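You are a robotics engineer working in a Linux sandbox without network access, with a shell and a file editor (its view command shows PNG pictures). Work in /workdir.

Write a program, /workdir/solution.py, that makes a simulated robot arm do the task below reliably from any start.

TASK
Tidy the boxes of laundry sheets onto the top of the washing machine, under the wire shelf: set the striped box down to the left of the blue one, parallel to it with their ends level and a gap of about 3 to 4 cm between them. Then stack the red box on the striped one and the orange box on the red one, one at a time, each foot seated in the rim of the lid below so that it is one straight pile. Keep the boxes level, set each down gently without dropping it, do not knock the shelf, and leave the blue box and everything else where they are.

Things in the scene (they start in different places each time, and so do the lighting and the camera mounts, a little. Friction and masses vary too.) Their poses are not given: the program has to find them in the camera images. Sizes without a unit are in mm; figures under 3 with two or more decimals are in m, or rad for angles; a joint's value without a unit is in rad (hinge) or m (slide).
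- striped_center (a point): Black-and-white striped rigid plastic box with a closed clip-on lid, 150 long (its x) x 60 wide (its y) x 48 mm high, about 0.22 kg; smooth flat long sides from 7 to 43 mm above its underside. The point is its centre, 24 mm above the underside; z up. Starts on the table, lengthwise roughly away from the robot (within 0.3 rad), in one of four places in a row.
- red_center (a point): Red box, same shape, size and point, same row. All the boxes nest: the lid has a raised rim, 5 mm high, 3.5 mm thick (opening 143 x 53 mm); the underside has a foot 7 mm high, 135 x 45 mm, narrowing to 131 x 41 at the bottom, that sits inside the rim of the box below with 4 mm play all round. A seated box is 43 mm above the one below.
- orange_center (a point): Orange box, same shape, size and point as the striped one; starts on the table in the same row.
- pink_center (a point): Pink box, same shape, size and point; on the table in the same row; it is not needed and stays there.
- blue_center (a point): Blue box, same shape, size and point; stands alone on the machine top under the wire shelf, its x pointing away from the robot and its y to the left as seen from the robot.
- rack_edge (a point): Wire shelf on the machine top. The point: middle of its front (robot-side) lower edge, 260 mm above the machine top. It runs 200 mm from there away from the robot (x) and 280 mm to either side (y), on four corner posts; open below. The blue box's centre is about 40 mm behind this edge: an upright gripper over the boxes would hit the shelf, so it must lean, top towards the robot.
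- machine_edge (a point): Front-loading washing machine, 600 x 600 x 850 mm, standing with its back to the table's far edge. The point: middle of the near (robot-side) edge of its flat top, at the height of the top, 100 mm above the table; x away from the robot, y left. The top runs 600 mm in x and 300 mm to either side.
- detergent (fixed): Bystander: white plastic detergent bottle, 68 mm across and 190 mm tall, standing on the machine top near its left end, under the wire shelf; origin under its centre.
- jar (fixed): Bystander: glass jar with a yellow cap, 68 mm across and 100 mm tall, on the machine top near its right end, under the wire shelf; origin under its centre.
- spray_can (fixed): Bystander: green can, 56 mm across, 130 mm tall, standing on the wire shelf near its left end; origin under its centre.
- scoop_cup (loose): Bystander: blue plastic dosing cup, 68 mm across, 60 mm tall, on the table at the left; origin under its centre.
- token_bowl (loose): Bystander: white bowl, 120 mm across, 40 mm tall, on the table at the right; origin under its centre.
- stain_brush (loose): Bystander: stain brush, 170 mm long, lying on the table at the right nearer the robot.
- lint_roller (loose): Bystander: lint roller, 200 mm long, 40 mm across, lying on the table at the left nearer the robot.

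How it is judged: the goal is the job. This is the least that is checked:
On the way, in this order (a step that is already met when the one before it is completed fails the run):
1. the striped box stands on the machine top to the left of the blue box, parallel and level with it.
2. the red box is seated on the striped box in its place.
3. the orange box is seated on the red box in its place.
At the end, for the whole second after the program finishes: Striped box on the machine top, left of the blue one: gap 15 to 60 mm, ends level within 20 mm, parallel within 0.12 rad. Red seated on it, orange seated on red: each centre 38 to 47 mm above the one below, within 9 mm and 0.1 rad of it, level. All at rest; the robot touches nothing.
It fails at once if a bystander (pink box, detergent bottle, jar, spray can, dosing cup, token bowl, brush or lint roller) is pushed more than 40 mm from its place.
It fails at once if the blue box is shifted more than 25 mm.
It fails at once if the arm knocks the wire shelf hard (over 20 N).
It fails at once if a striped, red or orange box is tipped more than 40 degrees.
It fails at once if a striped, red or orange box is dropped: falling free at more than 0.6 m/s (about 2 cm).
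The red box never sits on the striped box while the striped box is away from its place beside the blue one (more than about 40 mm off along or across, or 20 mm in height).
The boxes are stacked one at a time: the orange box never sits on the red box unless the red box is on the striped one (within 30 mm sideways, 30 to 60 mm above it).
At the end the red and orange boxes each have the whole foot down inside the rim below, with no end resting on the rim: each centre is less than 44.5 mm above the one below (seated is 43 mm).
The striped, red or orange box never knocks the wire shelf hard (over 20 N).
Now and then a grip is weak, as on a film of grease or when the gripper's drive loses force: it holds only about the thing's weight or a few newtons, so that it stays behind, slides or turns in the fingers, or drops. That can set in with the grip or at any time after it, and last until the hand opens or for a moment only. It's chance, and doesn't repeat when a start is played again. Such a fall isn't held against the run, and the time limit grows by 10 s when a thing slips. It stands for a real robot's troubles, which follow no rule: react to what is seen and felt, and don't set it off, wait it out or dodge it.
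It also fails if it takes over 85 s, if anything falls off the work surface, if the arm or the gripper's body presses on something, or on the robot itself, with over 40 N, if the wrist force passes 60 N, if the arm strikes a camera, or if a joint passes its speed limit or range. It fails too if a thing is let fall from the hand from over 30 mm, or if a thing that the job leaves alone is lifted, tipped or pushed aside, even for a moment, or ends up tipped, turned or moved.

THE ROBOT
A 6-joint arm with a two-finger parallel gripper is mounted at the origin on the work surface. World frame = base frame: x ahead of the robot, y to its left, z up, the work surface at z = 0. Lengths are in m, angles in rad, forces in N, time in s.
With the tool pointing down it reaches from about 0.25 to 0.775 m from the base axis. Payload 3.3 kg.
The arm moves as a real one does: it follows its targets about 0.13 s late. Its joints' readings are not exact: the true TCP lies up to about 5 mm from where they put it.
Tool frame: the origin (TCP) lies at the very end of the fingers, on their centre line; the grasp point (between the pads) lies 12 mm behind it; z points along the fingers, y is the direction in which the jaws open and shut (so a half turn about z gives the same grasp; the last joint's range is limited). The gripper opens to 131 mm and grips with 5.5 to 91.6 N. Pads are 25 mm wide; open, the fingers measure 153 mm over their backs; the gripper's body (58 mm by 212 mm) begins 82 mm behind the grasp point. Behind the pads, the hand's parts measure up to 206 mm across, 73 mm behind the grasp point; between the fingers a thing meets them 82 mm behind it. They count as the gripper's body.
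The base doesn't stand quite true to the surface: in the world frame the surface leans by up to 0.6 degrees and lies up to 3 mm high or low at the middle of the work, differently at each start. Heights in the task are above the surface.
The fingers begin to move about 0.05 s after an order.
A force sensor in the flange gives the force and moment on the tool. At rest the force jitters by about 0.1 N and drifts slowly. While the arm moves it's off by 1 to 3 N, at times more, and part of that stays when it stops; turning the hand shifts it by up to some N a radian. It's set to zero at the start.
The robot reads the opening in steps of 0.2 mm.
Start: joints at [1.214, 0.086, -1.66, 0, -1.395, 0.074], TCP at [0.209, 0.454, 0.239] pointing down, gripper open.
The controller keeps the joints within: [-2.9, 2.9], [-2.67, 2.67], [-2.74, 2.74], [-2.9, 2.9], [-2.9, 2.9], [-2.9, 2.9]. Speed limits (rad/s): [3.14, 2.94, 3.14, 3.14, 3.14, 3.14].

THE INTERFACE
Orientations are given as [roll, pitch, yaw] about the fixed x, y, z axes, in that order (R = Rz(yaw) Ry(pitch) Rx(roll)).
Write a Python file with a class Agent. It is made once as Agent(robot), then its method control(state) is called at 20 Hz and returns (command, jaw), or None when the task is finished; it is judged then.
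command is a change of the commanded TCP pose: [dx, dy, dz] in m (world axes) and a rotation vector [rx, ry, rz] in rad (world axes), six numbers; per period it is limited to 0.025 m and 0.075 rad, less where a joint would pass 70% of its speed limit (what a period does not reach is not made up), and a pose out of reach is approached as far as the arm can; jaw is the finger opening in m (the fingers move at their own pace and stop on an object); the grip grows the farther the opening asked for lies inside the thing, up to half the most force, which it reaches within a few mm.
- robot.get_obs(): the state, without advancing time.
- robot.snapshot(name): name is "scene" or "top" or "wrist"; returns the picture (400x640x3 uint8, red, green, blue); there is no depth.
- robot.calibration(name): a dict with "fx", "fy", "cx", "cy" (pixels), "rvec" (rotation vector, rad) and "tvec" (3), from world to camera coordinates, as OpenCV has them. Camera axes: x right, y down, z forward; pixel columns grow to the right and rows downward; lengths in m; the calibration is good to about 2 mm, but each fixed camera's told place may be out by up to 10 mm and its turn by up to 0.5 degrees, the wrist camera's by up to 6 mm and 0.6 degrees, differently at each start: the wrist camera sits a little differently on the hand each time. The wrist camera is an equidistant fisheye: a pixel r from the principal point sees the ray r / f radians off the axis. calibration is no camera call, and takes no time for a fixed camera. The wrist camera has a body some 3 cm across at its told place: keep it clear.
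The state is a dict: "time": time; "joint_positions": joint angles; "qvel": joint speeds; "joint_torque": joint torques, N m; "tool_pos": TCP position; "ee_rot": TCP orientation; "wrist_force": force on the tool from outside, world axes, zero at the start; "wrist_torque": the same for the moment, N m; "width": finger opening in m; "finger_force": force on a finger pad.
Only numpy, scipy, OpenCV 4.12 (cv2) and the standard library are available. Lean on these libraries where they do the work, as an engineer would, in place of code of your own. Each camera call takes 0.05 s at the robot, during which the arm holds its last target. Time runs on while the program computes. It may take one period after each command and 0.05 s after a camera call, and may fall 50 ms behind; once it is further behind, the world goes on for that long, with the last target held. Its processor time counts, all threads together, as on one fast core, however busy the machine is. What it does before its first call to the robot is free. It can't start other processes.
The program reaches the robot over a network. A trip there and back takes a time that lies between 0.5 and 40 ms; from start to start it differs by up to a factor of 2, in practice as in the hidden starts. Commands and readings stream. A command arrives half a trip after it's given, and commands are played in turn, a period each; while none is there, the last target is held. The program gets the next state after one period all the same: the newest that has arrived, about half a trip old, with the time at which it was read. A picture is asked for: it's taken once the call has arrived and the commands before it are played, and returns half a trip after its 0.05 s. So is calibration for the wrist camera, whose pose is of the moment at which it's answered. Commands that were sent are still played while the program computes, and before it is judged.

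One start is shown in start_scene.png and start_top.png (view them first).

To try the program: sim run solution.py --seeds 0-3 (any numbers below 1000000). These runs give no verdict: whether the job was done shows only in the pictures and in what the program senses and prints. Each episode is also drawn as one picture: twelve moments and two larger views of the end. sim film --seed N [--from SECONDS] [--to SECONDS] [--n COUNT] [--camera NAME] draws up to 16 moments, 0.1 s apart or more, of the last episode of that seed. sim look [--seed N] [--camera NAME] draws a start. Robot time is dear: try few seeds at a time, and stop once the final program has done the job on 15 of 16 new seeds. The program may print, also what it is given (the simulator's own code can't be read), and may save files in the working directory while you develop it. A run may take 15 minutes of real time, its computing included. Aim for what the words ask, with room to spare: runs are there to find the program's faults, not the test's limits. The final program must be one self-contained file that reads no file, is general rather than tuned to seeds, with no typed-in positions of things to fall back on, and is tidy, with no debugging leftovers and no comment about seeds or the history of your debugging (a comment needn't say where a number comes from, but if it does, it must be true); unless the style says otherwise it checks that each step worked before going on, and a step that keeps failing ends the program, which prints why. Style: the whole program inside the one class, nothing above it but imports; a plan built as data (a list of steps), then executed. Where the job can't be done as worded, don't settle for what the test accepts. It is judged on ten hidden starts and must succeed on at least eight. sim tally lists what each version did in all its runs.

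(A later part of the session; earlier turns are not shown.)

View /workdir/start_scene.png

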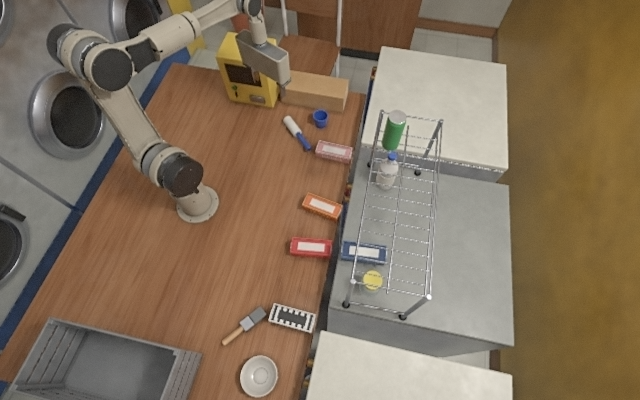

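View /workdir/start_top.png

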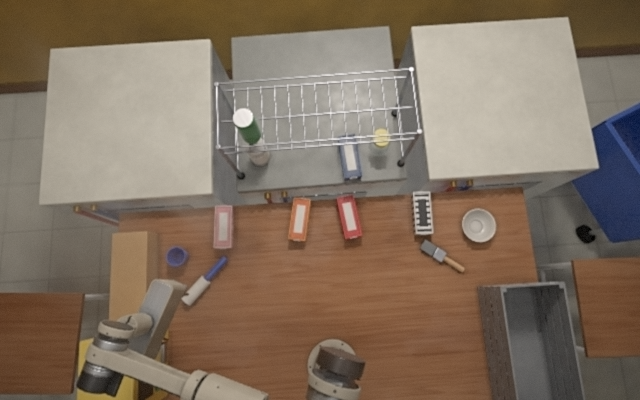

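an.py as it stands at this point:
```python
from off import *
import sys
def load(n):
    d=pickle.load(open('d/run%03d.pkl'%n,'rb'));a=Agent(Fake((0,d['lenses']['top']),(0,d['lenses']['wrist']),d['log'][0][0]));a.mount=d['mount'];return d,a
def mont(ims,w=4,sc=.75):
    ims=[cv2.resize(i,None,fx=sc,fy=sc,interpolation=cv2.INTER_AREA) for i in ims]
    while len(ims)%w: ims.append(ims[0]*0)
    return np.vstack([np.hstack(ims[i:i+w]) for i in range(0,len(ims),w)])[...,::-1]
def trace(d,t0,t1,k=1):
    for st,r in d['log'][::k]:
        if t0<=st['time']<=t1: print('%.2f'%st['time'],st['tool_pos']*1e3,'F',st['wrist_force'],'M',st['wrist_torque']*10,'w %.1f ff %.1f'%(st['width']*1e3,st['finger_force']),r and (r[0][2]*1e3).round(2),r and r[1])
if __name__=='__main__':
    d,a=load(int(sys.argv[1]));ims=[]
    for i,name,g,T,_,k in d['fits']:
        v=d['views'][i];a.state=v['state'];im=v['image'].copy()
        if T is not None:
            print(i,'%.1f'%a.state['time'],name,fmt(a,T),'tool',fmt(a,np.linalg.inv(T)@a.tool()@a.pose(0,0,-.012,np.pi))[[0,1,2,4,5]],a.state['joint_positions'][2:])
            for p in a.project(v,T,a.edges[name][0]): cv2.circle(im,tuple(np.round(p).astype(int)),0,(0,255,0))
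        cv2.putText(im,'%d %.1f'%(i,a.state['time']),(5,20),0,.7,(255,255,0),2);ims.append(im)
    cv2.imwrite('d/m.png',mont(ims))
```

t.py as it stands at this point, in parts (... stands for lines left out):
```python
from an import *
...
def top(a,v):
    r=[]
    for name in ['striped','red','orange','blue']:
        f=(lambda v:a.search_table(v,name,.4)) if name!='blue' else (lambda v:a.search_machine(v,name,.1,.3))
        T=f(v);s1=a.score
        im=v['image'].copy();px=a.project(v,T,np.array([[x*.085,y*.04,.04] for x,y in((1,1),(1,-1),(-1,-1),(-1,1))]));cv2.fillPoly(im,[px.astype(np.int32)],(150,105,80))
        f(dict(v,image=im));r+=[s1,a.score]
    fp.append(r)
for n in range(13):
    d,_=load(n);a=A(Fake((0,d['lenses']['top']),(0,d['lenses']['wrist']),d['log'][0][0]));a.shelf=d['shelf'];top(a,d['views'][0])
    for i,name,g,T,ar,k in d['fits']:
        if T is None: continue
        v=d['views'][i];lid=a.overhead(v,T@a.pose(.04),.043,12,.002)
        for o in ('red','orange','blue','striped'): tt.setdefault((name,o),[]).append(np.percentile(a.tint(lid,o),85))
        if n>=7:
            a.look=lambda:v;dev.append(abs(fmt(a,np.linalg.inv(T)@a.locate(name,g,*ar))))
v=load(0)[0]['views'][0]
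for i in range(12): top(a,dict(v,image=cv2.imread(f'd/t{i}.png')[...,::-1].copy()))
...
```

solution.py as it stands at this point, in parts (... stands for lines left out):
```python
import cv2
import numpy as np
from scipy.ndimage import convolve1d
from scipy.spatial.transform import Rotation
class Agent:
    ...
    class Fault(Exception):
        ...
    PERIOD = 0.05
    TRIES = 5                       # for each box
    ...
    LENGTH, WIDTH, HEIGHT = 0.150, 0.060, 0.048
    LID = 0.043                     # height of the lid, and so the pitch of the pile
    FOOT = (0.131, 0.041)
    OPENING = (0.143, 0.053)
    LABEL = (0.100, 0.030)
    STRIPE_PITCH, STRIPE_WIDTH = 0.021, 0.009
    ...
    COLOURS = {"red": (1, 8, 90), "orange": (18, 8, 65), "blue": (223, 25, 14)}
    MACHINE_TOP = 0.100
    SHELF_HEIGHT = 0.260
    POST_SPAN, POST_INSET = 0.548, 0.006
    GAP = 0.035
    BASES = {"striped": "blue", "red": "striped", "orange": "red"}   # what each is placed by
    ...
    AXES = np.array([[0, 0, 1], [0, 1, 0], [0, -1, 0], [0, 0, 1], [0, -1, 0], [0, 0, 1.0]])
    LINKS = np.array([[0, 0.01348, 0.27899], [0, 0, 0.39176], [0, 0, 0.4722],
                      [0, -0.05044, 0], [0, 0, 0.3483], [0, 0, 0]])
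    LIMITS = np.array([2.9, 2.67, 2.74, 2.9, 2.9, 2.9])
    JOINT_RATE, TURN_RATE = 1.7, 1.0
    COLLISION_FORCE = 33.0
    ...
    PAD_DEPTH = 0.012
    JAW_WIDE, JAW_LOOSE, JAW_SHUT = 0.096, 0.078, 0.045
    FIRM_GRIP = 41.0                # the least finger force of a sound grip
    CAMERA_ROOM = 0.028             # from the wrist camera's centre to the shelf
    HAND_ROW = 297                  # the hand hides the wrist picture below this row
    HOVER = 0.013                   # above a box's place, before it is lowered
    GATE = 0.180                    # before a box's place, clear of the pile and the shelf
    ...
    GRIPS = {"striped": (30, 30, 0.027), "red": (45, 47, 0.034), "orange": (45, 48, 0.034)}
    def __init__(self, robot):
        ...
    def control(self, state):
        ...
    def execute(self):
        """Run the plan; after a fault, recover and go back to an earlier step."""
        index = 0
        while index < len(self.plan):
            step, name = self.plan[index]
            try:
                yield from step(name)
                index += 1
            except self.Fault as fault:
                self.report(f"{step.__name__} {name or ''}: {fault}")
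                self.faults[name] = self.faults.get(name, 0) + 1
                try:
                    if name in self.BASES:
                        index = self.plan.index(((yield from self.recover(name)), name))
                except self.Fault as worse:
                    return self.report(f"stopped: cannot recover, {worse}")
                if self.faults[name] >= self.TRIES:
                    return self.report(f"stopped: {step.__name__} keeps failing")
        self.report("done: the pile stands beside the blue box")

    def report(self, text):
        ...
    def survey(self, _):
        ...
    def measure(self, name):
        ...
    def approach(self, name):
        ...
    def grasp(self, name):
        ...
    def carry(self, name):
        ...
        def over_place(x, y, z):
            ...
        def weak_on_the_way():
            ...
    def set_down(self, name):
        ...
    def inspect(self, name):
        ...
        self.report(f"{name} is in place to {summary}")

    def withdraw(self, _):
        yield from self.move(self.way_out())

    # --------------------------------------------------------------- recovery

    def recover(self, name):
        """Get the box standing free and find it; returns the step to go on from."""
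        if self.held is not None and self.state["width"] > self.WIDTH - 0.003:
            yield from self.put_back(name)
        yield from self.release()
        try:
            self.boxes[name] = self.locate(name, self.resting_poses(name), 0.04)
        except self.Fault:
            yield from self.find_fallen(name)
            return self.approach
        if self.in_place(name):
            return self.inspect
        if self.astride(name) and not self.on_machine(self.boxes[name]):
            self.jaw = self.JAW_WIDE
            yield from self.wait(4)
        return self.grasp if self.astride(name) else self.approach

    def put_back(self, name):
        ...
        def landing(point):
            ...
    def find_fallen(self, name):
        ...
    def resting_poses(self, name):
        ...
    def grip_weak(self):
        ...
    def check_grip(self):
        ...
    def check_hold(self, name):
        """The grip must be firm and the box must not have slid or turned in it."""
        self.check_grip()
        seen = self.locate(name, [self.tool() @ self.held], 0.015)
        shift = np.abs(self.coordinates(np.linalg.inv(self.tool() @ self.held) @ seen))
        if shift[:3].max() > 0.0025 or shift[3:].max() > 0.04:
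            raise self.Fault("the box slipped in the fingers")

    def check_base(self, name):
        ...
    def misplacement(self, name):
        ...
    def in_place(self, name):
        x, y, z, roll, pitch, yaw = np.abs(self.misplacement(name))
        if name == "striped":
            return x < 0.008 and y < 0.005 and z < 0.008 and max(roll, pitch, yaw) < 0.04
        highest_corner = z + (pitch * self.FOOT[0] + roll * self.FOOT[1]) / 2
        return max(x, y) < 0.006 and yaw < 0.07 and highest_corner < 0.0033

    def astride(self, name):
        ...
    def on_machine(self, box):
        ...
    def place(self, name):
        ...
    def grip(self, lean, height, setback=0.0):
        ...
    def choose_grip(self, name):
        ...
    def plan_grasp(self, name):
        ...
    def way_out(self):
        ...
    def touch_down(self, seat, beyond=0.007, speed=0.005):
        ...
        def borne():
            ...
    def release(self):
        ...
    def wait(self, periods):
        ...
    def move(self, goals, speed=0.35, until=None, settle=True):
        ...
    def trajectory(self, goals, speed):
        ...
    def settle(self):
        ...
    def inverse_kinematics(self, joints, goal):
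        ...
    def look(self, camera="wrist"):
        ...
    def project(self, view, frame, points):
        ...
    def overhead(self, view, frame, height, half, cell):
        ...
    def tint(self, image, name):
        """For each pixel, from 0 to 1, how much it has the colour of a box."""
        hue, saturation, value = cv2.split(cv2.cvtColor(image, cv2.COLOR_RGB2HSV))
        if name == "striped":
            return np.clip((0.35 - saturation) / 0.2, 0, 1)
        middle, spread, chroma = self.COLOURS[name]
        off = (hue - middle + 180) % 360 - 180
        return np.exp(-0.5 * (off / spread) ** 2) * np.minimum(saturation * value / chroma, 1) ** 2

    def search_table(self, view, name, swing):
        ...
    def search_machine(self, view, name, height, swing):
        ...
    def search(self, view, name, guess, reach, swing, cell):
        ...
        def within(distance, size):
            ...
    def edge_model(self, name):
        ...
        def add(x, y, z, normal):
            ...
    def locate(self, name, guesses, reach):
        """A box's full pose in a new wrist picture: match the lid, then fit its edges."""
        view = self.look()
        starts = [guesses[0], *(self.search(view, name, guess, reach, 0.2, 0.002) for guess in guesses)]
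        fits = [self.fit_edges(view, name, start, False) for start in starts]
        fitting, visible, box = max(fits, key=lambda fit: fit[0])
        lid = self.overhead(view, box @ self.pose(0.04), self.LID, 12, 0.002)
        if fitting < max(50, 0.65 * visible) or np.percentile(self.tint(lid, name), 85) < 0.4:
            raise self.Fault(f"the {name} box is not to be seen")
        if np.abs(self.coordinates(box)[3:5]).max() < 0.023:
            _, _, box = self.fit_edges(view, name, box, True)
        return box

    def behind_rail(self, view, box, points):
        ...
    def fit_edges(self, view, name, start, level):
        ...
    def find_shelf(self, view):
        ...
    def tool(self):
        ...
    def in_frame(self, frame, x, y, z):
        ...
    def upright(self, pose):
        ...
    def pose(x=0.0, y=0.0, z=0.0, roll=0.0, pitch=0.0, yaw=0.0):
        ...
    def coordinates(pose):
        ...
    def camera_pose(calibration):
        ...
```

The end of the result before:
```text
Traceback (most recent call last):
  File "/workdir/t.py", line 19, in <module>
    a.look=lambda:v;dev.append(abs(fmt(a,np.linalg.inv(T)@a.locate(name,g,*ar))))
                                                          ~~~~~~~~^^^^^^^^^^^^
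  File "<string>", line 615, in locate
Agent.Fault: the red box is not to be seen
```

```bash
cd /workdir; wc -l solution.py; python3 - <<'E'
s=open('t.py').read()
s=s.replace("            a.look=lambda:v;dev.append(abs(fmt(a,np.linalg.inv(T)@a.locate(name,g,*ar))))","""            a.look=lambda:v
            try: dev.append(abs(fmt(a,np.linalg.inv(T)@a.locate(name,g,*ar))))
            except a.Fault: print('fail',n,i,name,tt[name,name][-1],a.fit_edges(v,name,T,False)[:2])""")
open('t.py','w').write(s)
E
python3 t.py
```

```text
721 solution.py
fail 10 20 red 0.35719848 (np.int64(168), np.int64(184))
true min [0.83 0.59 0.89 0.57] false max [0.64 0.42 0.51 0.29] least margin [0.21 0.2  0.39 0.29]
[0.01 0.01 0.02 0.01 0.03 0.  ]
('blue', 'red') [0. 0.]
('blue', 'orange') [0.   0.04]
('blue', 'blue') [0.86 1.  ]
('blue', 'striped') [1. 1.]
('striped', 'red') [0. 0.]
('striped', 'orange') [0.   0.01]
('striped', 'blue') [0. 0.]
('striped', 'striped') [1. 1.]
('red', 'red') [0.36 1.  ]
('red', 'orange') [0.07 0.16]
('red', 'blue') [0. 0.]
('red', 'striped') [1. 1.]
('orange', 'red') [0.08 0.23]
('orange', 'orange') [0.68 0.97]
('orange', 'blue') [0. 0.]
('orange', 'striped') [1. 1.]
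```

```bash
cd /workdir; python3 - <<'E'
s=open('solution.py').read()
def rep(a,b):
    global s
    assert s.count(a)==1,a
    s=s.replace(a,b)
rep('''        return np.exp(-0.5 * (off / spread) ** 2) * np.minimum(saturation * value / chroma, 1) ** 2''','''        # Shade leaves the saturation as it is, and glare leaves the chroma.
        strength = np.minimum(saturation * np.maximum(value, 175) / chroma, 1)
        return np.exp(-0.5 * (off / spread) ** 2) * strength ** 2''')
rep("85) < 0.4:","85) < 0.35:")
open('solution.py','w').write(s)
E
python3 t.py
cat > inj1.txt <<'E'
Log = Agent
class Agent(Log):
    done=set()
    def set_down(s,name):
        if name in('red','orange') and name not in s.done:
            s.done.add(name); s.held=s.held@(s.pose(0.010,0) if name=='red' else s.pose(0,0.009,yaw=.05))
        yield from super().set_down(name)
E
cat > inj2.txt <<'E'
Log = Agent
class Agent(Log):
    t0=None
    def control(s,st):
        r=super().control(st)
        if r and s.t0 is None and s.held is not None and st['tool_pos'][2]>0.12 and 'red' not in s.faults and s.on_machine(s.boxes['striped']) and st['tool_pos'][0]<.6 and np.linalg.norm((s.way_up[-1]-s.target)[:2,3])>0.06: s.t0=st['time']
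        if r and s.t0 is not None and st['time']<s.t0+.25: return r[0],0.064
        return r
E
cat solution.py wrap.txt inj1.txt > dev1.py; cat solution.py wrap.txt inj2.txt > dev2.py; sim run dev1.py --seeds 16; sim run dev2.py --seeds 13-14
```

```text
true min [0.83 0.59 0.89 0.62] false max [0.64 0.42 0.57 0.29] least margin [0.21 0.2  0.32 0.33]
[0.01 0.01 0.02 0.01 0.03 0.  ]
('blue', 'red') [0. 0.]
('blue', 'orange') [0.   0.04]
('blue', 'blue') [0.99 1.  ]
('blue', 'striped') [1. 1.]
('striped', 'red') [0.   0.01]
('striped', 'orange') [0.   0.03]
('striped', 'blue') [0. 0.]
('striped', 'striped') [1. 1.]
('red', 'red') [0.58 1.  ]
('red', 'orange') [0.08 0.17]
('red', 'blue') [0. 0.]
('red', 'striped') [1. 1.]
('orange', 'red') [0.14 0.23]
('orange', 'orange') [0.9  0.97]
('orange', 'blue') [0. 0.]
('orange', 'striped') [1. 1.]
seed 16: ran (79.22 s, 1.48 s of it while the program computed)
  peaks (forces smoothed over 0.04 s; joint_speed as a share of its limit): {'wrist_N': 9.68, 'joint_speed': 0.55}
  printed:
     16.4 s  striped is in place to [ 0.8 -0.5 -2.2] mm, [-0.   0.2  0.2] deg
     32.5 s  inspect red: the box is out of place by [-10.5  -0.1   3. ] mm, [ 0.1  2.8 -0.1] deg
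     44.7 s  red is in place to [ 0.3 -0.2  0.3] mm, [ 0.   0.4 -0.2] deg
     50.6 s  grasp orange: the grip is weak
     63.5 s  inspect orange: the box is out of place by [ 1.6 -6.2  1. ] mm, [-2.9  0.6 -0. ] deg
     64.5 s  inspect orange: the box is out of place by [ 1.6 -6.3  0.9] mm, [-3.2  0.6 -0. ] deg
     76.8 s  orange is in place to [ 0.4 -0.1 -1. ] mm, [-0.   0.2 -0.3] deg
     77.9 s  done: the pile stands beside the blue box
    d/run013.pkl
seed 16 drawn, picture: /workdir/pics/film_24_16.png
1 run
seed 13: ran (74.11 s, 1.02 s of it while the program computed)
  peaks (forces smoothed over 0.04 s; joint_speed as a share of its limit): {'wrist_N': 13.81, 'joint_speed': 0.55}
  printed:
     17.1 s  striped is in place to [ 1.  -0.8 -0.6] mm, [ 0.   0.2 -0.2] deg
     25.1 s  carry red: the box is not between the fingers
     46.1 s  red is in place to [0.5 0.1 0.5] mm, [0.  0.1 0.1] deg
     54.0 s  carry orange: the grip is weak
     71.7 s  orange is in place to [ 0.2 -0.  -1. ] mm, [-0.   0.2  0.1] deg
     72.8 s  done: the pile stands beside the blue box
    d/run015.pkl
seed 14: ran (62.35 s, 1.59 s of it while the program computed)
  peaks (forces smoothed over 0.04 s; joint_speed as a share of its limit): {'wrist_N': 5.12, 'joint_speed': 0.55}
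  printed:
     16.8 s  striped is in place to [ 1.4  0.1 -0.7] mm, [ 0.1 -0.1  0.1] deg
     24.8 s  carry red: the box is not between the fingers
     33.3 s  approach red: the red box is not to be seen
     40.8 s  approach red: the red box is not to be seen
     48.2 s  approach red: the red box is not to be seen
     55.8 s  approach red: the red box is not to be seen
     61.0 s  stopped: approach keeps failing
    d/run014.pkl
seed 13 drawn, picture: /workdir/pics/film_26_13.png
seed 14 drawn, picture: /workdir/pics/film_26_14.png
2 run
```

View /workdir/pics/film_26_14.png

```bash
cd /workdir; python3 an.py 15 | sed -n 11,40p; python3 -c "
from an import *
d,a=load(15);trace(d,53,61,4)"; sim film --seed 13 --from 24 --to 62 --n 16 --camera scene
```

View /workdir/d/m.png

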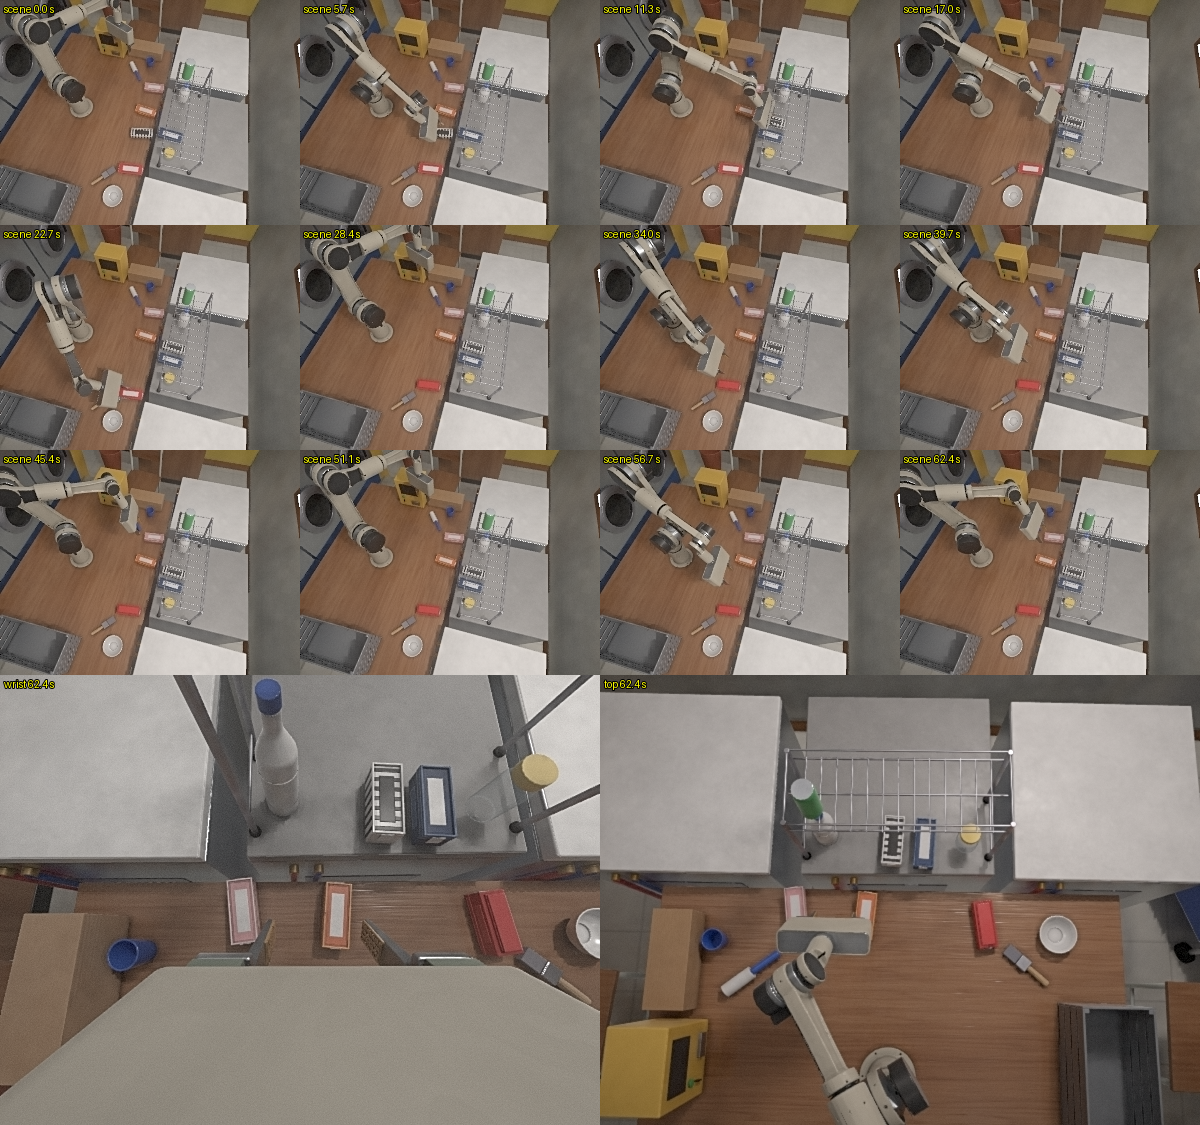

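```text
11 23.2 red [ 498.16 -105.98   12.48   -0.02    0.11    1.6 ] tool [ -1.72   2.84  34.79 -47.02  -0.12] [-2.42  1.7  -0.37 -2.08]
14 32.1 red [470.31 -56.72   1.59  -0.56  -2.84   3.41] tool [-27.97   2.7  140.26 -22.2    0.87] [-2.34  0.11 -0.71 -0.25]
15 34.4 red [468.12 -56.53   1.89  -0.05   0.17   3.22] tool [ -1.97   2.81  46.07 -50.05   0.83] [-2.57  1.95 -0.41 -2.33]
16 35.7 red [468.35 -56.07   2.1    0.05   0.06   3.2 ] tool [ -2.72   2.83  33.96 -46.92   0.09] [-2.54  1.86 -0.35 -2.22]
17 36.5 red [468.08 -56.09  13.23   0.02   0.06   3.19] tool [ -2.72   2.83  34.07 -46.83   0.03] [-2.54  1.74 -0.33 -2.07]
18 39.6 red [517.4  172.89 161.83   0.03   0.05   2.14] tool [ -2.71   2.81  33.85 -47.05   0.07] [-2.43 -1.08 -0.45  1.43]
19 39.7 striped [700.68  98.33  99.62  -0.02   0.09   2.09] tool [-183.24   83.94   95.71  -47.09    0.07] [-2.43 -1.08 -0.45  1.43]
20 46.1 red [700.56  99.81 143.49   0.01   0.12   2.27] tool [-75.79   2.68  46.91 -45.19  -0.09] [-2.21 -0.76 -0.26  0.92]
21 48.9 orange [ 500.87 -339.72    0.7     0.      0.02  -14.42] tool [-32.03   0.05 139.79 -25.08   0.68] [-1.97  0.26 -0.72 -0.58]
22 50.8 orange [ 500.32 -339.7     0.8     0.      0.1   -14.34] tool [  0.66   3.13  47.13 -48.2    0.  ] [-2.15  1.6  -0.44 -2.03]
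23 52.0 orange [ 500.46 -339.47    0.68   -0.04    0.14  -14.4 ] tool [ -0.38   2.79  33.75 -48.01  -0.02] [-2.15  1.65 -0.44 -2.1 ]
24 52.7 orange [ 501.03 -340.08   14.46   -0.03    0.1   -14.42] tool [ -0.38   2.79  33.67 -48.15   0.01] [-2.15  1.59 -0.44 -2.03]
25 54.0 orange [ 488.55 -339.31  148.27   -0.35    3.1   -14.87] tool [ -0.32   2.69  34.29 -51.18   0.13] [-2.13  0.94 -0.49 -1.26]
26 59.8 orange [ 498.87 -338.81    0.66   -0.04    0.16  -14.63] tool [  0.96   2.92  28.36 -48.26   0.24] [-2.16  1.69 -0.45 -2.15]
27 60.1 orange [ 498.82 -338.77    0.74   -0.04    0.18  -14.64] tool [  1.01   2.89  28.29 -48.27   0.24] [-2.16  1.69 -0.45 -2.15]
28 61.2 orange [ 498.18 -338.39    1.33   -0.2     1.48  -14.78] tool [  0.08   2.72  33.89 -49.36  -0.05] [-2.16  1.66 -0.44 -2.1 ]
29 61.9 orange [ 498.13 -338.32   13.83   -0.28    1.65  -14.79] tool [ -0.02   2.72  33.87 -49.56  -0.1 ] [-2.16  1.6  -0.43 -2.03]
30 65.2 orange [517.86 172.28 204.83  -0.    -0.08   2.25] tool [ -0.05   2.76  33.99 -49.33  -0.11] [-2.4  -1.01 -0.5   1.34]
31 65.3 red [699.39  99.24 144.48  -0.08  -0.03   2.22] tool [-178.63   82.78   94.52  -49.38   -0.15] [-2.4  -1.01 -0.5   1.34]
32 71.7 orange [700.75  99.81 185.53  -0.03   0.21   2.4 ] tool [-75.45   3.02  48.04 -45.26  -0.16] [-2.14 -0.55 -0.36  0.7 ]
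53.05 [ 508.53 -339.56   46.27] F [ 1.25  6.5  -6.82] M [ 4.64 12.84 -1.08] w 59.9 ff 45.8 12.93 0.045
53.25 [ 503.28 -340.9    87.3 ] F [ 0.38  5.3  -7.25] M [ 4.69 12.34 -0.76] w 59.9 ff 45.8 15.66 0.045
53.45 [ 499.12 -339.28  145.95] F [ 0.05  4.32 -6.13] M [ 4.88 11.94 -0.69] w 59.9 ff 25.6 0.0 0.045
53.65 [ 500.23 -340.92  176.99] F [ 0.42  5.67 -5.4 ] M [ 4.96 12.23 -1.03] w 59.9 ff 24.7 0.0 0.045
53.85 [ 499.56 -339.57  175.4 ] F [ 1.33  5.41 -5.48] M [ 4.46 11.63 -0.9 ] w 59.9 ff 24.7 0.0 0.045
54.23 [ 499.4  -338.95  174.37] F [ 1.03  5.42 -5.12] M [ 4.36 11.84 -1.14] w 59.9 ff 24.7 -1.64 0.045
54.43 [ 500.73 -337.6   171.09] F [ 0.5   6.62 -3.92] M [ 5.16 11.74 -0.31] w 59.9 ff 24.7 -6.81 0.045
54.63 [ 504.9  -336.47  151.03] F [ 0.25  6.46 -3.49] M [ 4.42 11.81 -1.06] w 59.9 ff 24.7 -7.47 0.045
54.83 [ 507.5  -336.07  120.61] F [ 0.33  5.18 -5.12] M [ 4.35 12.28 -0.85] w 59.9 ff 24.7 -7.47 0.045
55.03 [ 510.37 -336.29   90.82] F [ 0.1   4.91 -3.62] M [ 4.4  11.99 -0.97] w 59.9 ff 24.7 -7.38 0.045
55.23 [ 512.53 -336.41   60.81] F [-0.27  4.68 -6.12] M [ 4.58 12.23 -0.78] w 59.9 ff 24.7 -3.58 0.045
55.43 [ 511.84 -336.73   38.39] F [ 0.57  4.33 -6.27] M [ 4.47 12.76 -0.82] w 59.9 ff 24.7 -0.06 0.045
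55.63 [ 511.83 -337.62   35.98] F [ 1.3   5.61 -4.51] M [ 4.24 11.32 -0.88] w 59.9 ff 24.7 0.0 0.045
55.83 [ 511.47 -338.54   36.23] F [ 0.41  4.85 -4.81] M [ 4.45 11.97 -0.93] w 59.9 ff 24.7 -0.44 0.045
56.03 [ 511.61 -339.66   37.04] F [ 0.9   5.22 -4.56] M [ 4.39 11.57 -0.96] w 59.9 ff 24.7 -0.33 0.045
56.23 [ 511.05 -340.54   35.85] F [ 0.91  4.58 -1.43] M [ 1.92  5.64 -2.78] w 59.9 ff 24.7 0.0 0.045
56.43 [ 510.38 -339.83   34.75] F [ 0.35  4.24 -0.79] M [ 1.57  5.17 -2.45] w 59.9 ff 24.7 -0.05 0.045
56.63 [ 509.79 -339.13   33.66] F [ 0.52  4.   -0.56] M [ 1.59  5.72 -2.76] w 59.9 ff 24.7 -0.23 0.045
56.83 [ 509.65 -338.75   32.5 ] F [-0.16  3.79 -0.52] M [ 1.81  6.32 -1.97] w 59.9 ff 24.7 -0.25 0.045
57.03 [ 509.55 -338.69   31.4 ] F [-0.15  4.75 -0.03] M [ 2.75  7.08 -1.92] w 59.9 ff 24.7 -0.25 0.045
57.23 [ 509.52 -338.69   30.39] F [ 0.27  4.69 -0.22] M [ 2.95  6.89 -1.81] w 59.9 ff 24.7 -0.25 0.045
57.43 [ 509.51 -338.69   29.4 ] F [-0.5   4.89 -0.42] M [ 3.    6.92 -1.7 ] w 59.9 ff 24.7 -0.25 0.045
57.63 [ 509.48 -338.69   28.38] F [-0.1   4.96 -0.68] M [ 2.58  6.83 -1.98] w 59.9 ff 24.7 -0.25 0.045
57.83 [ 509.45 -338.68   27.35] F [ 0.18  4.94 -0.63] M [ 2.73  6.79 -1.74] w 59.9 ff 24.7 -0.25 0.045
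58.03 [ 509.42 -338.67   26.32] F [-0.56  4.51 -0.72] M [ 2.43  6.92 -1.93] w 59.9 ff 24.7 -0.25 0.045
58.23 [ 509.42 -338.61   25.31] F [-0.49  4.64 -0.18] M [ 2.63  6.86 -2.11] w 59.9 ff 24.7 -0.25 0.045
58.43 [ 509.39 -338.57   24.27] F [-0.62  4.03 -0.42] M [ 2.58  6.87 -2.09] w 59.9 ff 24.7 -0.25 0.045
58.63 [ 509.36 -338.54   23.24] F [-0.95  4.43 -0.43] M [ 2.41  6.93 -2.02] w 59.9 ff 24.7 -0.25 0.045
58.83 [ 509.33 -338.5    22.2 ] F [-1.14  4.93 -0.49] M [ 2.75  6.94 -2.03] w 59.9 ff 24.7 -0.2 0.045
59.03 [ 509.29 -338.47   21.3 ] F [ 0.07  4.6  -0.37] M [ 2.4   6.79 -2.15] w 59.9 ff 24.7 -0.02 0.045
59.23 [ 509.27 -338.46   21.02] F [-0.08  4.43 -0.44] M [ 2.53  6.78 -2.08] w 59.9 ff 45.8 0.0 0.061
59.43 [ 509.27 -338.45   21.  ] F [ 0.55  5.39 -2.47] M [ 3.66  8.63 -0.85] w 62.6 ff 0.0 0.0 0.078
59.63 [ 509.27 -338.45   21.  ] F [ 0.54  5.26 -2.58] M [ 3.43  8.54 -0.78] w 76.6 ff 0.0 0.0 0.078
59.97 [ 509.27 -338.45   21.  ] F [ 0.43  5.1  -2.75] M [ 3.53  8.69 -0.73] w 90.0 ff 0.0 0.0 0.096
60.23 [ 509.42 -338.62   21.17] F [ 0.12  4.52 -2.48] M [ 3.22  8.49 -1.09] w 95.9 ff 0.0 1.67 0.096
60.43 [ 508.39 -339.47   25.07] F [ 0.64  5.4  -2.17] M [ 3.35  8.83 -1.03] w 95.9 ff 0.0 0.0 0.096
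60.63 [ 509.39 -339.96   28.58] F [ 0.6   5.64 -3.17] M [ 3.47  8.51 -0.92] w 95.9 ff 0.0 0.0 0.096
60.83 [ 508.84 -338.73   27.53] F [ 0.93  5.31 -2.77] M [ 3.55  8.61 -0.9 ] w 83.3 ff 0.0 0.0 0.045
picture: /workdir/pics/part_0_13.png
```

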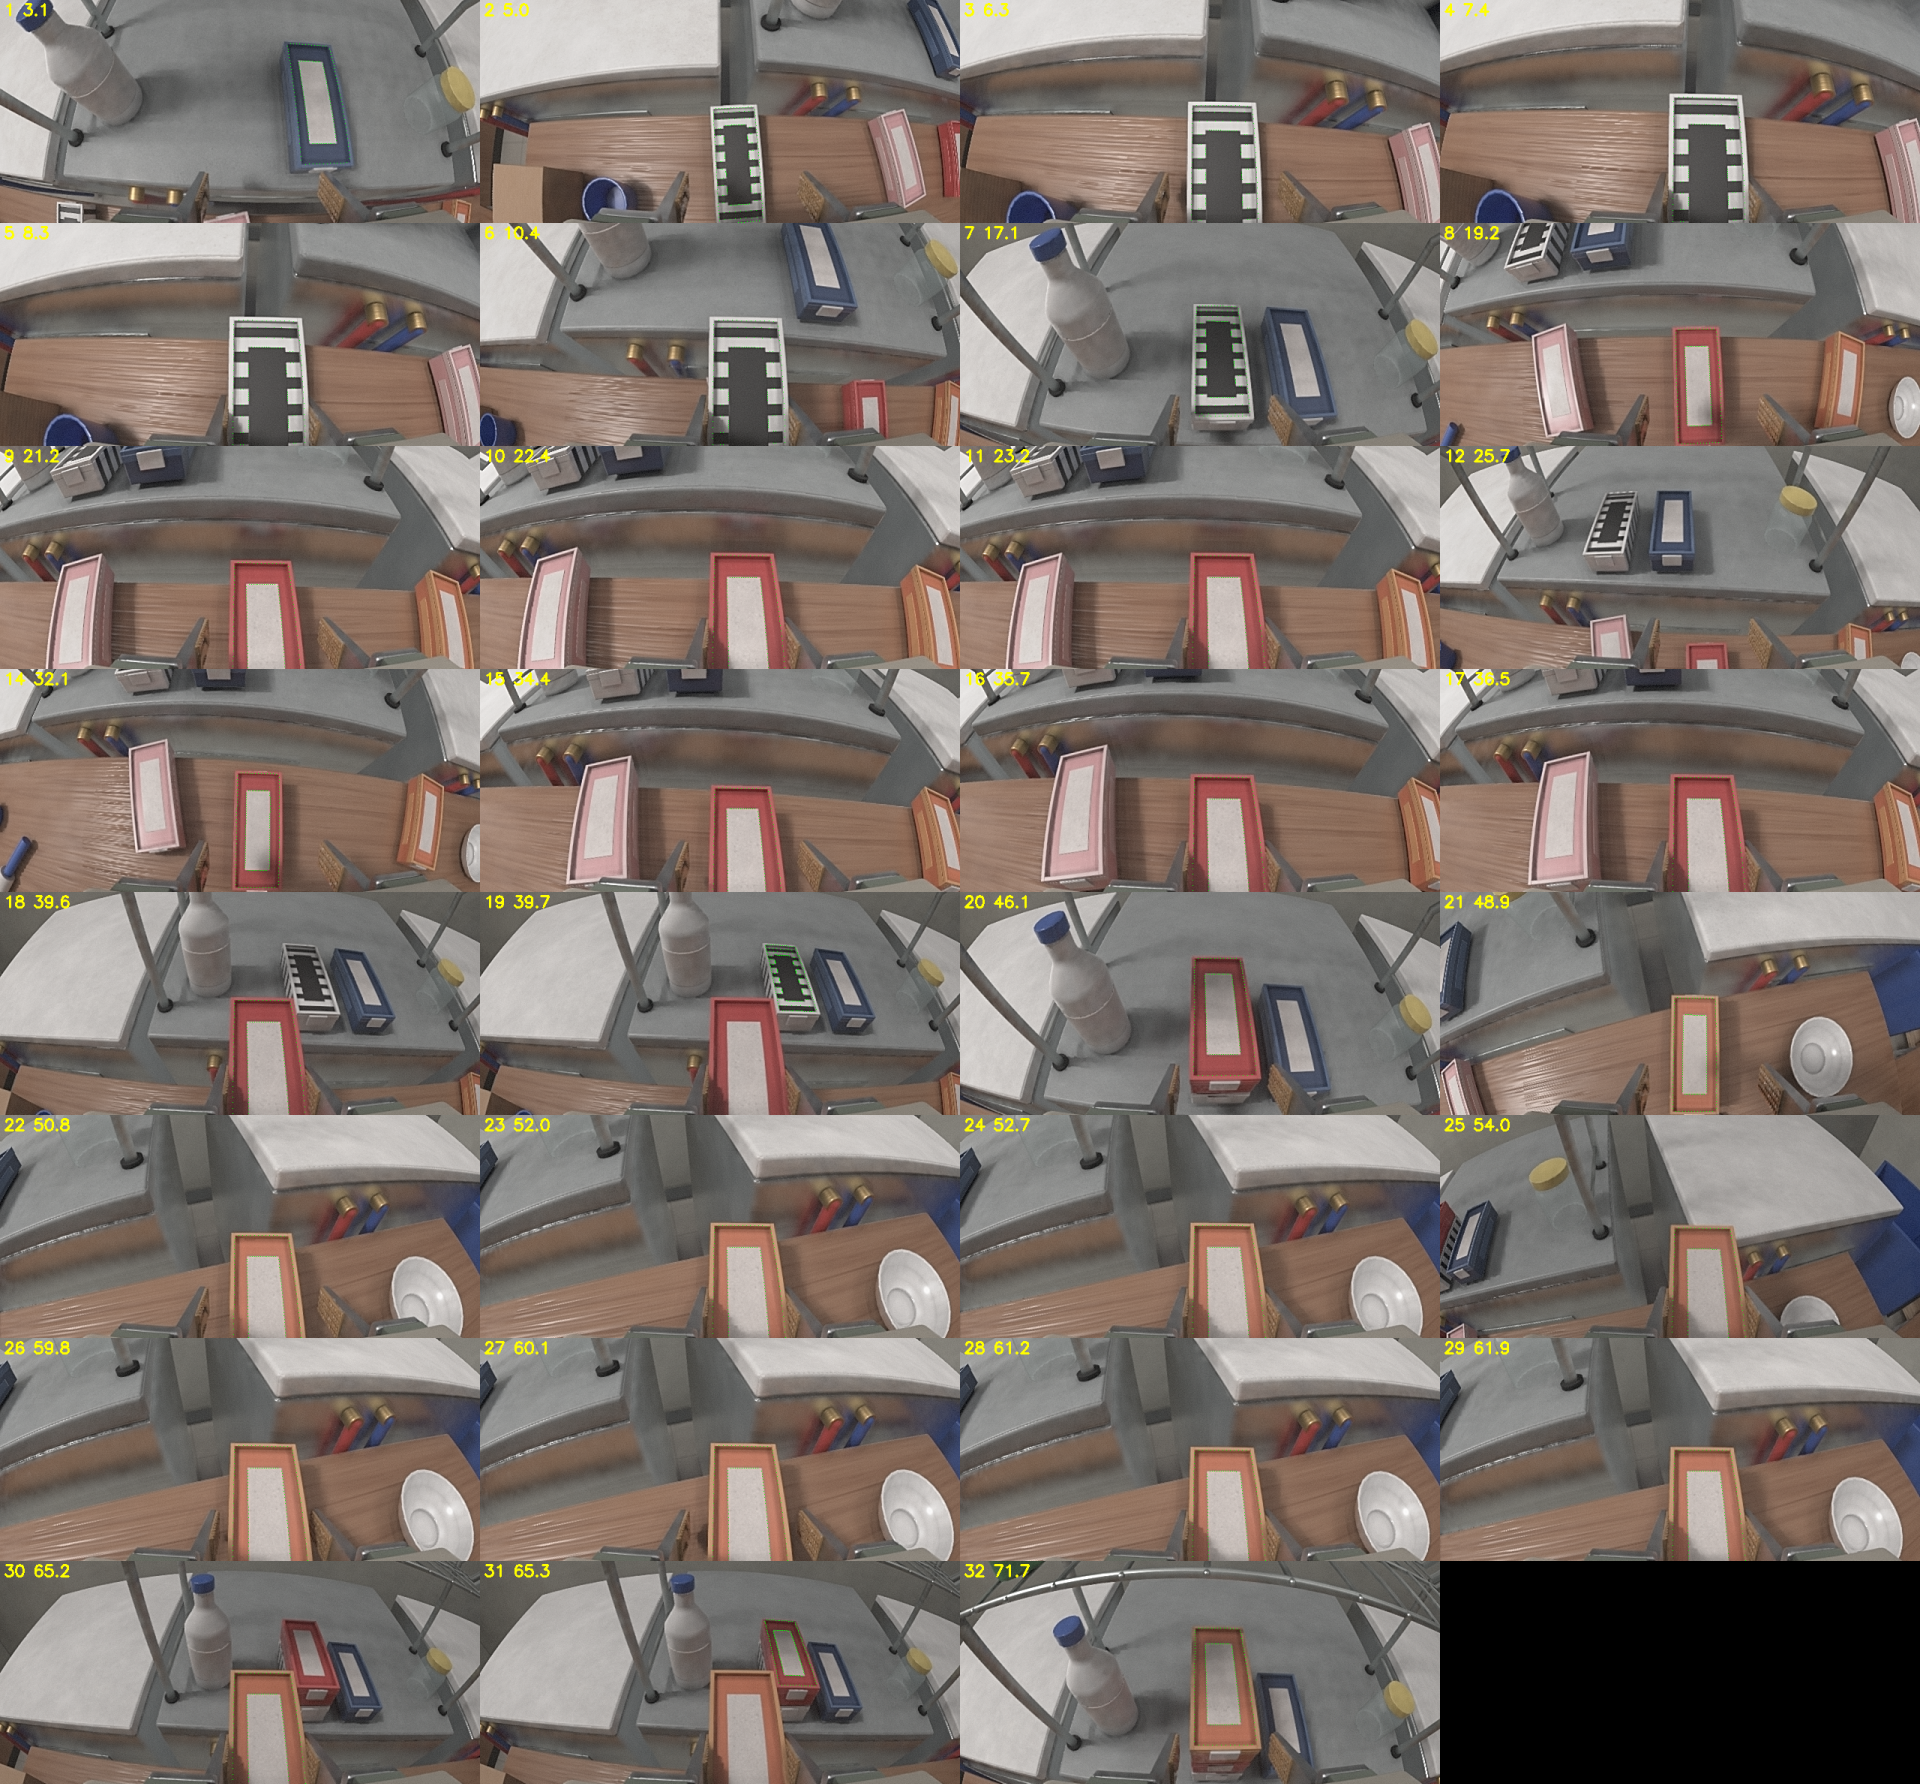

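```bash
cd /workdir; cat > t.py <<'E'
from an import *
R=[]
for n in [0,1,3,4,6,7,8,9,10,11,12,15]:
    d,a=load(n);a.shelf=d['shelf']
    for i,name,g,T,ar,k in d['fits']:
        if T is None or (n<7 and name=='orange' and T[0,3]>.6): continue
        v=d['views'][i];T1=a.fit_edges(v,name,T,False)[2];f,nv,T2=a.fit_edges(v,name,T1,False);fl=a.fit_edges(v,name,T2,True)[0]
        dist=np.linalg.norm((np.linalg.inv(T)@v['pose'])[:3,3]);R.append((n,i,dist,T[0,3],*fmt(a,T2)[3:5],f,fl,nv))
R=np.array(R)
for nm,m in(('close',R[:,2]<.25),('inspect',(R[:,2]>.25)&(R[:,3]>.6)),('far',(R[:,2]>.25)&(R[:,3]<.6))):
    r=R[m];print(nm,len(r),r[:,4:6].mean(0),r[:,4:6].std(0));print(r[np.argsort(-abs(r[:,4:6]).max(1))[:6]])
E
python3 t.py
```

```text
close 182 [0.2  0.69] [0.56 0.64]
[[ 10.    12.     0.23   0.49  -0.37   3.02 114.   112.   125.  ]
 [ 10.    13.     0.23   0.49  -0.32   2.97 111.   109.   125.  ]
 [ 15.    25.     0.22   0.49  -0.34   2.57 122.   114.   128.  ]
 [  3.    22.     0.22   0.52  -0.88   2.25 117.   106.   133.  ]
 [ 12.     9.     0.22   0.5    2.18   0.01 137.   135.   144.  ]
 [ 12.     5.     0.22   0.5    2.08   0.91 137.   136.   144.  ]]
inspect 47 [0.09 0.22] [0.72 0.36]
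[[  9.     1.     0.31   0.69  -2.27  -0.39 179.   173.   184.  ]
 [  6.    17.     0.27   0.7    1.56   0.17 178.   179.   184.  ]
 [  3.     1.     0.31   0.7   -1.43   0.27 178.   171.   184.  ]
 [ 11.     1.     0.3    0.7   -1.31  -0.52 179.   178.   184.  ]
 [  9.    13.     0.27   0.7   -1.27  -0.26 172.   171.   184.  ]
 [  8.    13.     0.27   0.71   1.22   0.64 177.   174.   184.  ]]
far 37 [0.52 0.33] [0.8  0.98]
[[  3.    18.     0.34   0.5    1.57   2.53 154.   155.   167.  ]
 [  3.    10.     0.33   0.49   0.26   2.48 157.   159.   170.  ]
 [  7.     2.     0.33   0.49   2.28  -0.7  197.   198.   206.  ]
 [  6.    18.     0.34   0.51   1.53   2.18 167.   167.   171.  ]
 [  9.    14.     0.34   0.49   0.05   2.13 173.   176.   179.  ]
 [ 12.     2.     0.33   0.5    1.93  -0.02 197.   199.   204.  ]]
```

```bash
cd /workdir; python3 - <<'E'
s=open('solution.py').read()
def rep(a,b):
    global s
    assert s.count(a)==1,a
    s=s.replace(a,b)
rep('''        if np.abs(self.coordinates(box)[3:5]).max() < 0.023:
            _, _, box = self.fit_edges(view, name, box, True)
        return box
''','''        box = self.fit_edges(view, name, box, False)[2]
        # One picture tells tilt poorly, so a box that looks nearly level is fitted as level.
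        # On the pile the limit stays below the pitch of a box with one end on the rim.
        roll, pitch = np.abs(self.coordinates(box)[3:5])
        if roll < 0.06 and pitch < (0.025 if self.on_machine(box) else 0.05):
            box = self.fit_edges(view, name, box, True)[2]
        return box
''')
rep("max(x, y) < 0.006 and yaw","max(x, y) < 0.005 and yaw")
rep("self.recover(name)), name))","self.recover(step, name)), name))")
rep("def recover(self, name):","def recover(self, failed, name):")
rep("        if self.in_place(name):\n            return self.inspect","        if self.in_place(name) and failed != self.inspect:\n            return self.inspect")
rep("shift[3:].max() > 0.04:","shift[3:].max() > 0.045:")
open('solution.py','w').write(s)
E
sed -n 480,735p solution.py; awk 'length>104' solution.py
```

```text
            self.target = self.tool()

    def inverse_kinematics(self, joints, goal):
        """The joint angles for a tool pose, starting from ones near by."""
        for _ in range(12):
            turn, position, axes, origins = np.eye(3), np.zeros(3), [], []
            for axis, link, angle in zip(self.AXES, self.LINKS, joints):
                axes.append(turn @ axis)
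                origins.append(position)
                turn = turn @ cv2.Rodrigues(axis * angle)[0]
                position = position + turn @ link
            error = np.r_[goal[:3, 3] - position,
                          cv2.Rodrigues(goal[:3, :3] @ (turn * [-1, -1, 1]).T)[0].ravel()]
            if np.abs(error).max() < 5e-4 and np.all(np.abs(joints) < self.LIMITS - 0.02):
                return joints
            jacobian = np.hstack([np.cross(axes, position - np.array(origins)), axes]).T
            joints = joints + np.linalg.solve(jacobian.T @ jacobian + 1e-5 * np.eye(6),
                                              jacobian.T @ error)
        raise self.Fault("the way there is beyond the arm's reach")

    # ----------------------------------------------------------------- vision

    def look(self, camera="wrist"):
        """A picture, with the lens and the pose of the camera that took it."""
        image = self.robot.snapshot(camera)
        self.state = self.robot.get_obs()
        lens, wrist = self.lenses[camera], camera == "wrist"
        pose = self.tool() @ self.mount if wrist else self.camera_pose(lens)
        return {"image": image[:self.HAND_ROW] if wrist else image, "lens": lens,
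                "pose": pose, "fisheye": wrist}

    def project(self, view, frame, points):
        """Pixels of points given in a frame."""
        relative = np.linalg.inv(view["pose"]) @ frame
        rays = points @ relative[:3, :3].T + relative[:3, 3]
        radius = np.hypot(rays[..., 0], rays[..., 1]) + 1e-12
        scale = np.arctan2(radius, rays[..., 2]) / radius if view["fisheye"] else 1 / rays[..., 2]
        lens = view["lens"]
        return rays[..., :2] * scale[..., None] * [lens["fx"], lens["fy"]] + [lens["cx"], lens["cy"]]

    def overhead(self, view, frame, height, half, cell):
        """The picture redrawn on a plane of the frame: rows run along x, columns along y."""
        ticks = np.arange(-half, half + 1) * cell
        grid = np.stack(np.broadcast_arrays(ticks[:, None], ticks[None, :], height), axis=-1)
        pixels = self.project(view, frame, grid).astype(np.float32)
        return cv2.remap(view["image"], pixels, None, cv2.INTER_LINEAR,
                         borderValue=(128, 128, 128)).astype(np.float32)

    def tint(self, image, name):
        """For each pixel, from 0 to 1, how much it has the colour of a box."""
        hue, saturation, value = cv2.split(cv2.cvtColor(image, cv2.COLOR_RGB2HSV))
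        if name == "striped":
            return np.clip((0.35 - saturation) / 0.2, 0, 1)
        middle, spread, chroma = self.COLOURS[name]
        off = (hue - middle + 180) % 360 - 180
        # Shade leaves the saturation as it is, and glare leaves the chroma.
        strength = np.minimum(saturation * np.maximum(value, 175) / chroma, 1)
        return np.exp(-0.5 * (off / spread) ** 2) * strength ** 2

    def search_table(self, view, name, swing):
        return self.search(view, name, self.pose(0.5), 0.48, swing, 0.004)

    def search_machine(self, view, name, height, swing):
        return self.search(view, name, self.pose(0.7, 0, height), 0.3, swing, 0.004)

    def search(self, view, name, guess, reach, swing, cell):
        """Match the lid's pattern and colour in the plane of a guessed pose.

        The box is sought within `reach` and `swing` of the guess, in steps of `cell`.
        """
        half = round((reach + self.LENGTH / 2) / cell)
        flat = self.overhead(view, guess, self.LID, half, cell)
        rows, columns = (int(size / 2 / cell) for size in self.OPENING)
        x, y = np.abs(np.mgrid[-rows:rows + 1, -columns:columns + 1] * cell)

        def within(distance, size):
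            return np.clip((size / 2 - distance) / cell + 0.5, 0, 1)

        label = within(x, self.LABEL[0]) * within(y, self.LABEL[1])
        if name == "striped":
            from_stripe = np.abs(x - np.round(x / self.STRIPE_PITCH) * self.STRIPE_PITCH)
            pattern = -np.maximum(label, within(from_stripe, self.STRIPE_WIDTH))
        else:
            pattern = label
        border = ((1 - label) / (1 - label).sum()).astype(np.float32)
        layers = np.dstack([flat.min(axis=2), self.tint(flat, name)]).astype(np.float32)

        best, found = -np.inf, None
        for yaw in np.linspace(-swing, swing, 2 * round(swing / (20 * cell)) + 1):
            warp = cv2.getRotationMatrix2D((half, half), -np.degrees(yaw), 1)
            white, coloured = cv2.split(cv2.warpAffine(layers, warp, layers.shape[:2]))
            score = (cv2.matchTemplate(white, pattern.astype(np.float32), cv2.TM_CCOEFF_NORMED)
                     * (0.3 + 0.7 * cv2.matchTemplate(coloured, border, cv2.TM_CCORR)))
            _, peak, _, (column, row) = cv2.minMaxLoc(score)
            if peak > best:
                best = peak
                found = self.pose(yaw=yaw) @ self.pose((row + rows - half) * cell,
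                                                       (column + columns - half) * cell)
        if best < 0.4 and not view["fisheye"]:
            raise self.Fault(f"the {name} box is not to be seen")
        return guess @ found

    def edge_model(self, name):
        """Points on the lid's edges, and for each the direction from dark to bright."""
        points, normals = [], []

        def add(x, y, z, normal):
            for point in np.column_stack(np.broadcast_arrays(x, y, z)):
                points.append(point)
                normals.append([*normal, 0])

        (label_x, label_y), (rim_x, rim_y) = np.divide([self.LABEL, self.OPENING], 2)
        along, across = np.linspace(-1, 1, 33), np.linspace(-1, 1, 13)
        stripes = np.arange(-3, 4) * self.STRIPE_PITCH
        outward = 1 if name == "striped" else -1
        for side in (-1, 1):
            beside = along * (label_x - 0.003)
            if name == "striped":
                beside = (stripes[1:5, None] + self.STRIPE_PITCH / 2 + across[::3] * 0.003).ravel()
                for x in stripes + side * self.STRIPE_WIDTH / 2:
                    y = across[::2] * 0.02 if abs(x) > label_x else np.array([-21, -19, 19, 21]) / 1000
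                    add(x, y, self.LID, (side, 0))
            add(beside, side * label_y, self.LID, (0, side * outward))
            add(side * label_x, across * (label_y - 0.003), self.LID, (side * outward, 0))
            add(along * (rim_x - 0.004), side * rim_y, self.HEIGHT, (0, side))
            add(side * rim_x, across * (rim_y - 0.004), self.HEIGHT, (side, 0))
        return np.array(points), np.array(normals, float)

    def locate(self, name, guesses, reach):
        """A box's full pose in a new wrist picture: match the lid, then fit its edges."""
        view = self.look()
        starts = [guesses[0], *(self.search(view, name, guess, reach, 0.2, 0.002) for guess in guesses)]
        fits = [self.fit_edges(view, name, start, False) for start in starts]
        fitting, visible, box = max(fits, key=lambda fit: fit[0])
        lid = self.overhead(view, box @ self.pose(0.04), self.LID, 12, 0.002)
        if fitting < max(50, 0.65 * visible) or np.percentile(self.tint(lid, name), 85) < 0.35:
            raise self.Fault(f"the {name} box is not to be seen")
        box = self.fit_edges(view, name, box, False)[2]
        # One picture tells tilt poorly, so a box that looks nearly level is fitted as level.
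        # On the pile the limit stays below the pitch of a box with one end on the rim.
        roll, pitch = np.abs(self.coordinates(box)[3:5])
        if roll < 0.06 and pitch < (0.025 if self.on_machine(box) else 0.05):
            box = self.fit_edges(view, name, box, True)[2]
        return box

    def behind_rail(self, view, box, points):
        """Which of a box's points the shelf's front rail may hide from the camera."""
        to_shelf = np.linalg.inv(self.shelf)
        eye, box = (to_shelf @ view["pose"])[:3, 3], to_shelf @ box
        rays = points @ box[:3, :3].T + box[:3, 3] - eye
        crossing = eye[0] - eye[2] * rays[:, 0] / rays[:, 2]
        return (eye[2] > 0) & (np.abs(crossing - 0.009) < 0.010)

    def fit_edges(self, view, name, start, level):
        """Refine a box's pose; returns the points that fit, those in view, and the pose."""
        points, normals = self.edges[name]
        grey = cv2.cvtColor(view["image"], cv2.COLOR_RGB2GRAY).astype(np.float32)
        grey = cv2.GaussianBlur(grey, (0, 0), 0.7)
        # Unknowns: the change of pose, and how far bright areas bleed into dark ones, in pixels.
        tilt = 0.004 if level else 0.05
        prior = np.diag(1 / np.array([0.02, 0.02, 0.01, tilt, tilt, 0.1, 0.3]) ** 2)
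        expected = np.zeros(7)
        if level:
            expected[3:5] = self.coordinates(np.linalg.inv(start) @ self.upright(start))[3:5]
        change = expected.copy()
        for window in (7, 5, 3, 2, 2, 2):
            box = start @ self.pose(*change[:6])
            pixels = self.project(view, box, points)
            tangent = self.project(view, box, points + np.cross(normals, [0, 0, 1e-4])) - pixels
            normal = tangent[:, ::-1] * [1, -1] / np.linalg.norm(tangent, axis=1)[:, None]
            bright = self.project(view, box, points + normals * 1e-4) - pixels
            normal *= np.sign(np.sum(normal * bright, axis=1))[:, None]

            offsets = np.arange(-window - 1, window + 1.1, 0.5)
            lines = (pixels[:, None] + offsets[:, None] * normal[:, None]).astype(np.float32)
            profile = cv2.remap(grey, lines, None, cv2.INTER_CUBIC, borderValue=np.nan)
            visible = np.isfinite(profile).all(axis=1) & ~self.behind_rail(view, box, points)
            slope = np.nan_to_num(profile[:, 2:] - profile[:, :-2])
            peak = slope[:, 1:-1].argmax(axis=1) + 1
            low, top, high = (slope[np.arange(len(peak)), peak + k] for k in (-1, 0, 1))
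            sharp = visible & (top > 4) & (top >= np.maximum(low, high))
            miss = (offsets[peak + 1] - change[6]
                    + 0.25 * (high - low) / np.maximum(2 * top - low - high, 1e-6))

            jacobian = np.ones((len(points), 7))
            for k, nudge in enumerate(np.eye(6) * 1e-5):
                moved = self.project(view, start @ self.pose(*(change[:6] + nudge)), points)
                jacobian[:, k] = np.sum((moved - pixels) * normal, axis=1) / 1e-5
            step = np.zeros(7)
            for _ in range(4):
                residual = miss - jacobian @ step
                weight = sharp * np.minimum(top / 20, 1) / (1 + (residual / (0.2 * window)) ** 2)
                weighted = jacobian.T * weight / 0.5 ** 2
                step = np.linalg.solve(weighted @ jacobian + prior,
                                       weighted @ miss + prior @ (expected - change))
            change += step
        return np.sum(sharp & (np.abs(residual) < 0.8)), visible.sum(), start @ self.pose(*change[:6])

    def find_shelf(self, view):
        """The shelf's front edge, from the black feet of its two front posts."""
        cell, half = 0.002, 230
        centre = self.pose(self.boxes["blue"][0, 3] - 0.035, 0, self.MACHINE_TOP)
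        value = np.log(self.overhead(view, centre, 0.006, half, cell).max(axis=2) + 10)
        blobs = cv2.GaussianBlur(value, (0, 0), 9) - cv2.GaussianBlur(value, (0, 0), 3.5)
        blobs = blobs[half - 22:half + 23]
        span, slack = round(self.POST_SPAN / cell), 3
        darkest = cv2.dilate(blobs.max(axis=0)[None], np.ones((1, 2 * slack + 1)))[0]
        first = slack + np.argmax(np.minimum(darkest[slack:-span - slack], darkest[span + slack:-slack]))
        feet = []
        for column in (first, first + span):
            _, _, _, (offset, row) = cv2.minMaxLoc(blobs[:, column - slack:column + slack + 1])
            feet.append(np.array([row - 22, column - slack + offset - half]) * cell)
        if min(darkest[first], darkest[first + span]) < 0.12:
            raise self.Fault("the shelf's feet are not to be seen")
        dx, dy = feet[1] - feet[0]
        return (centre @ self.pose(*np.mean(feet, axis=0), self.SHELF_HEIGHT, yaw=np.arctan2(-dx, dy))
                @ self.pose(-self.POST_INSET))

    # ------------------------------------------------------------------ poses

    def tool(self):
        return self.pose(*self.state["tool_pos"], *self.state["ee_rot"])

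    def in_frame(self, frame, x, y, z):
        """A shift in the world along the axes of a frame."""
        return self.pose(*frame[:3, :3] @ [x, y, z])

    def upright(self, pose):
        x, y, z, _, _, yaw = self.coordinates(pose)
        return self.pose(x, y, z, yaw=yaw)

    @staticmethod
    def pose(x=0.0, y=0.0, z=0.0, roll=0.0, pitch=0.0, yaw=0.0):
        matrix = np.eye(4)
        matrix[:3, :3] = Rotation.from_euler("xyz", [roll, pitch, yaw]).as_matrix()
        matrix[:3, 3] = x, y, z
        return matrix

    @staticmethod
    def coordinates(pose):
        return np.r_[pose[:3, 3], Rotation.from_matrix(pose[:3, :3]).as_euler("xyz")]

    @staticmethod
    def camera_pose(calibration):
        matrix = np.eye(4)
        matrix[:3, :3] = Rotation.from_rotvec(np.ravel(calibration["rvec"])).as_matrix()
        matrix[:3, 3] = np.ravel(calibration["tvec"])
        return np.linalg.inv(matrix)
        first = slack + np.argmax(np.minimum(darkest[slack:-span - slack], darkest[span + slack:-slack]))
```

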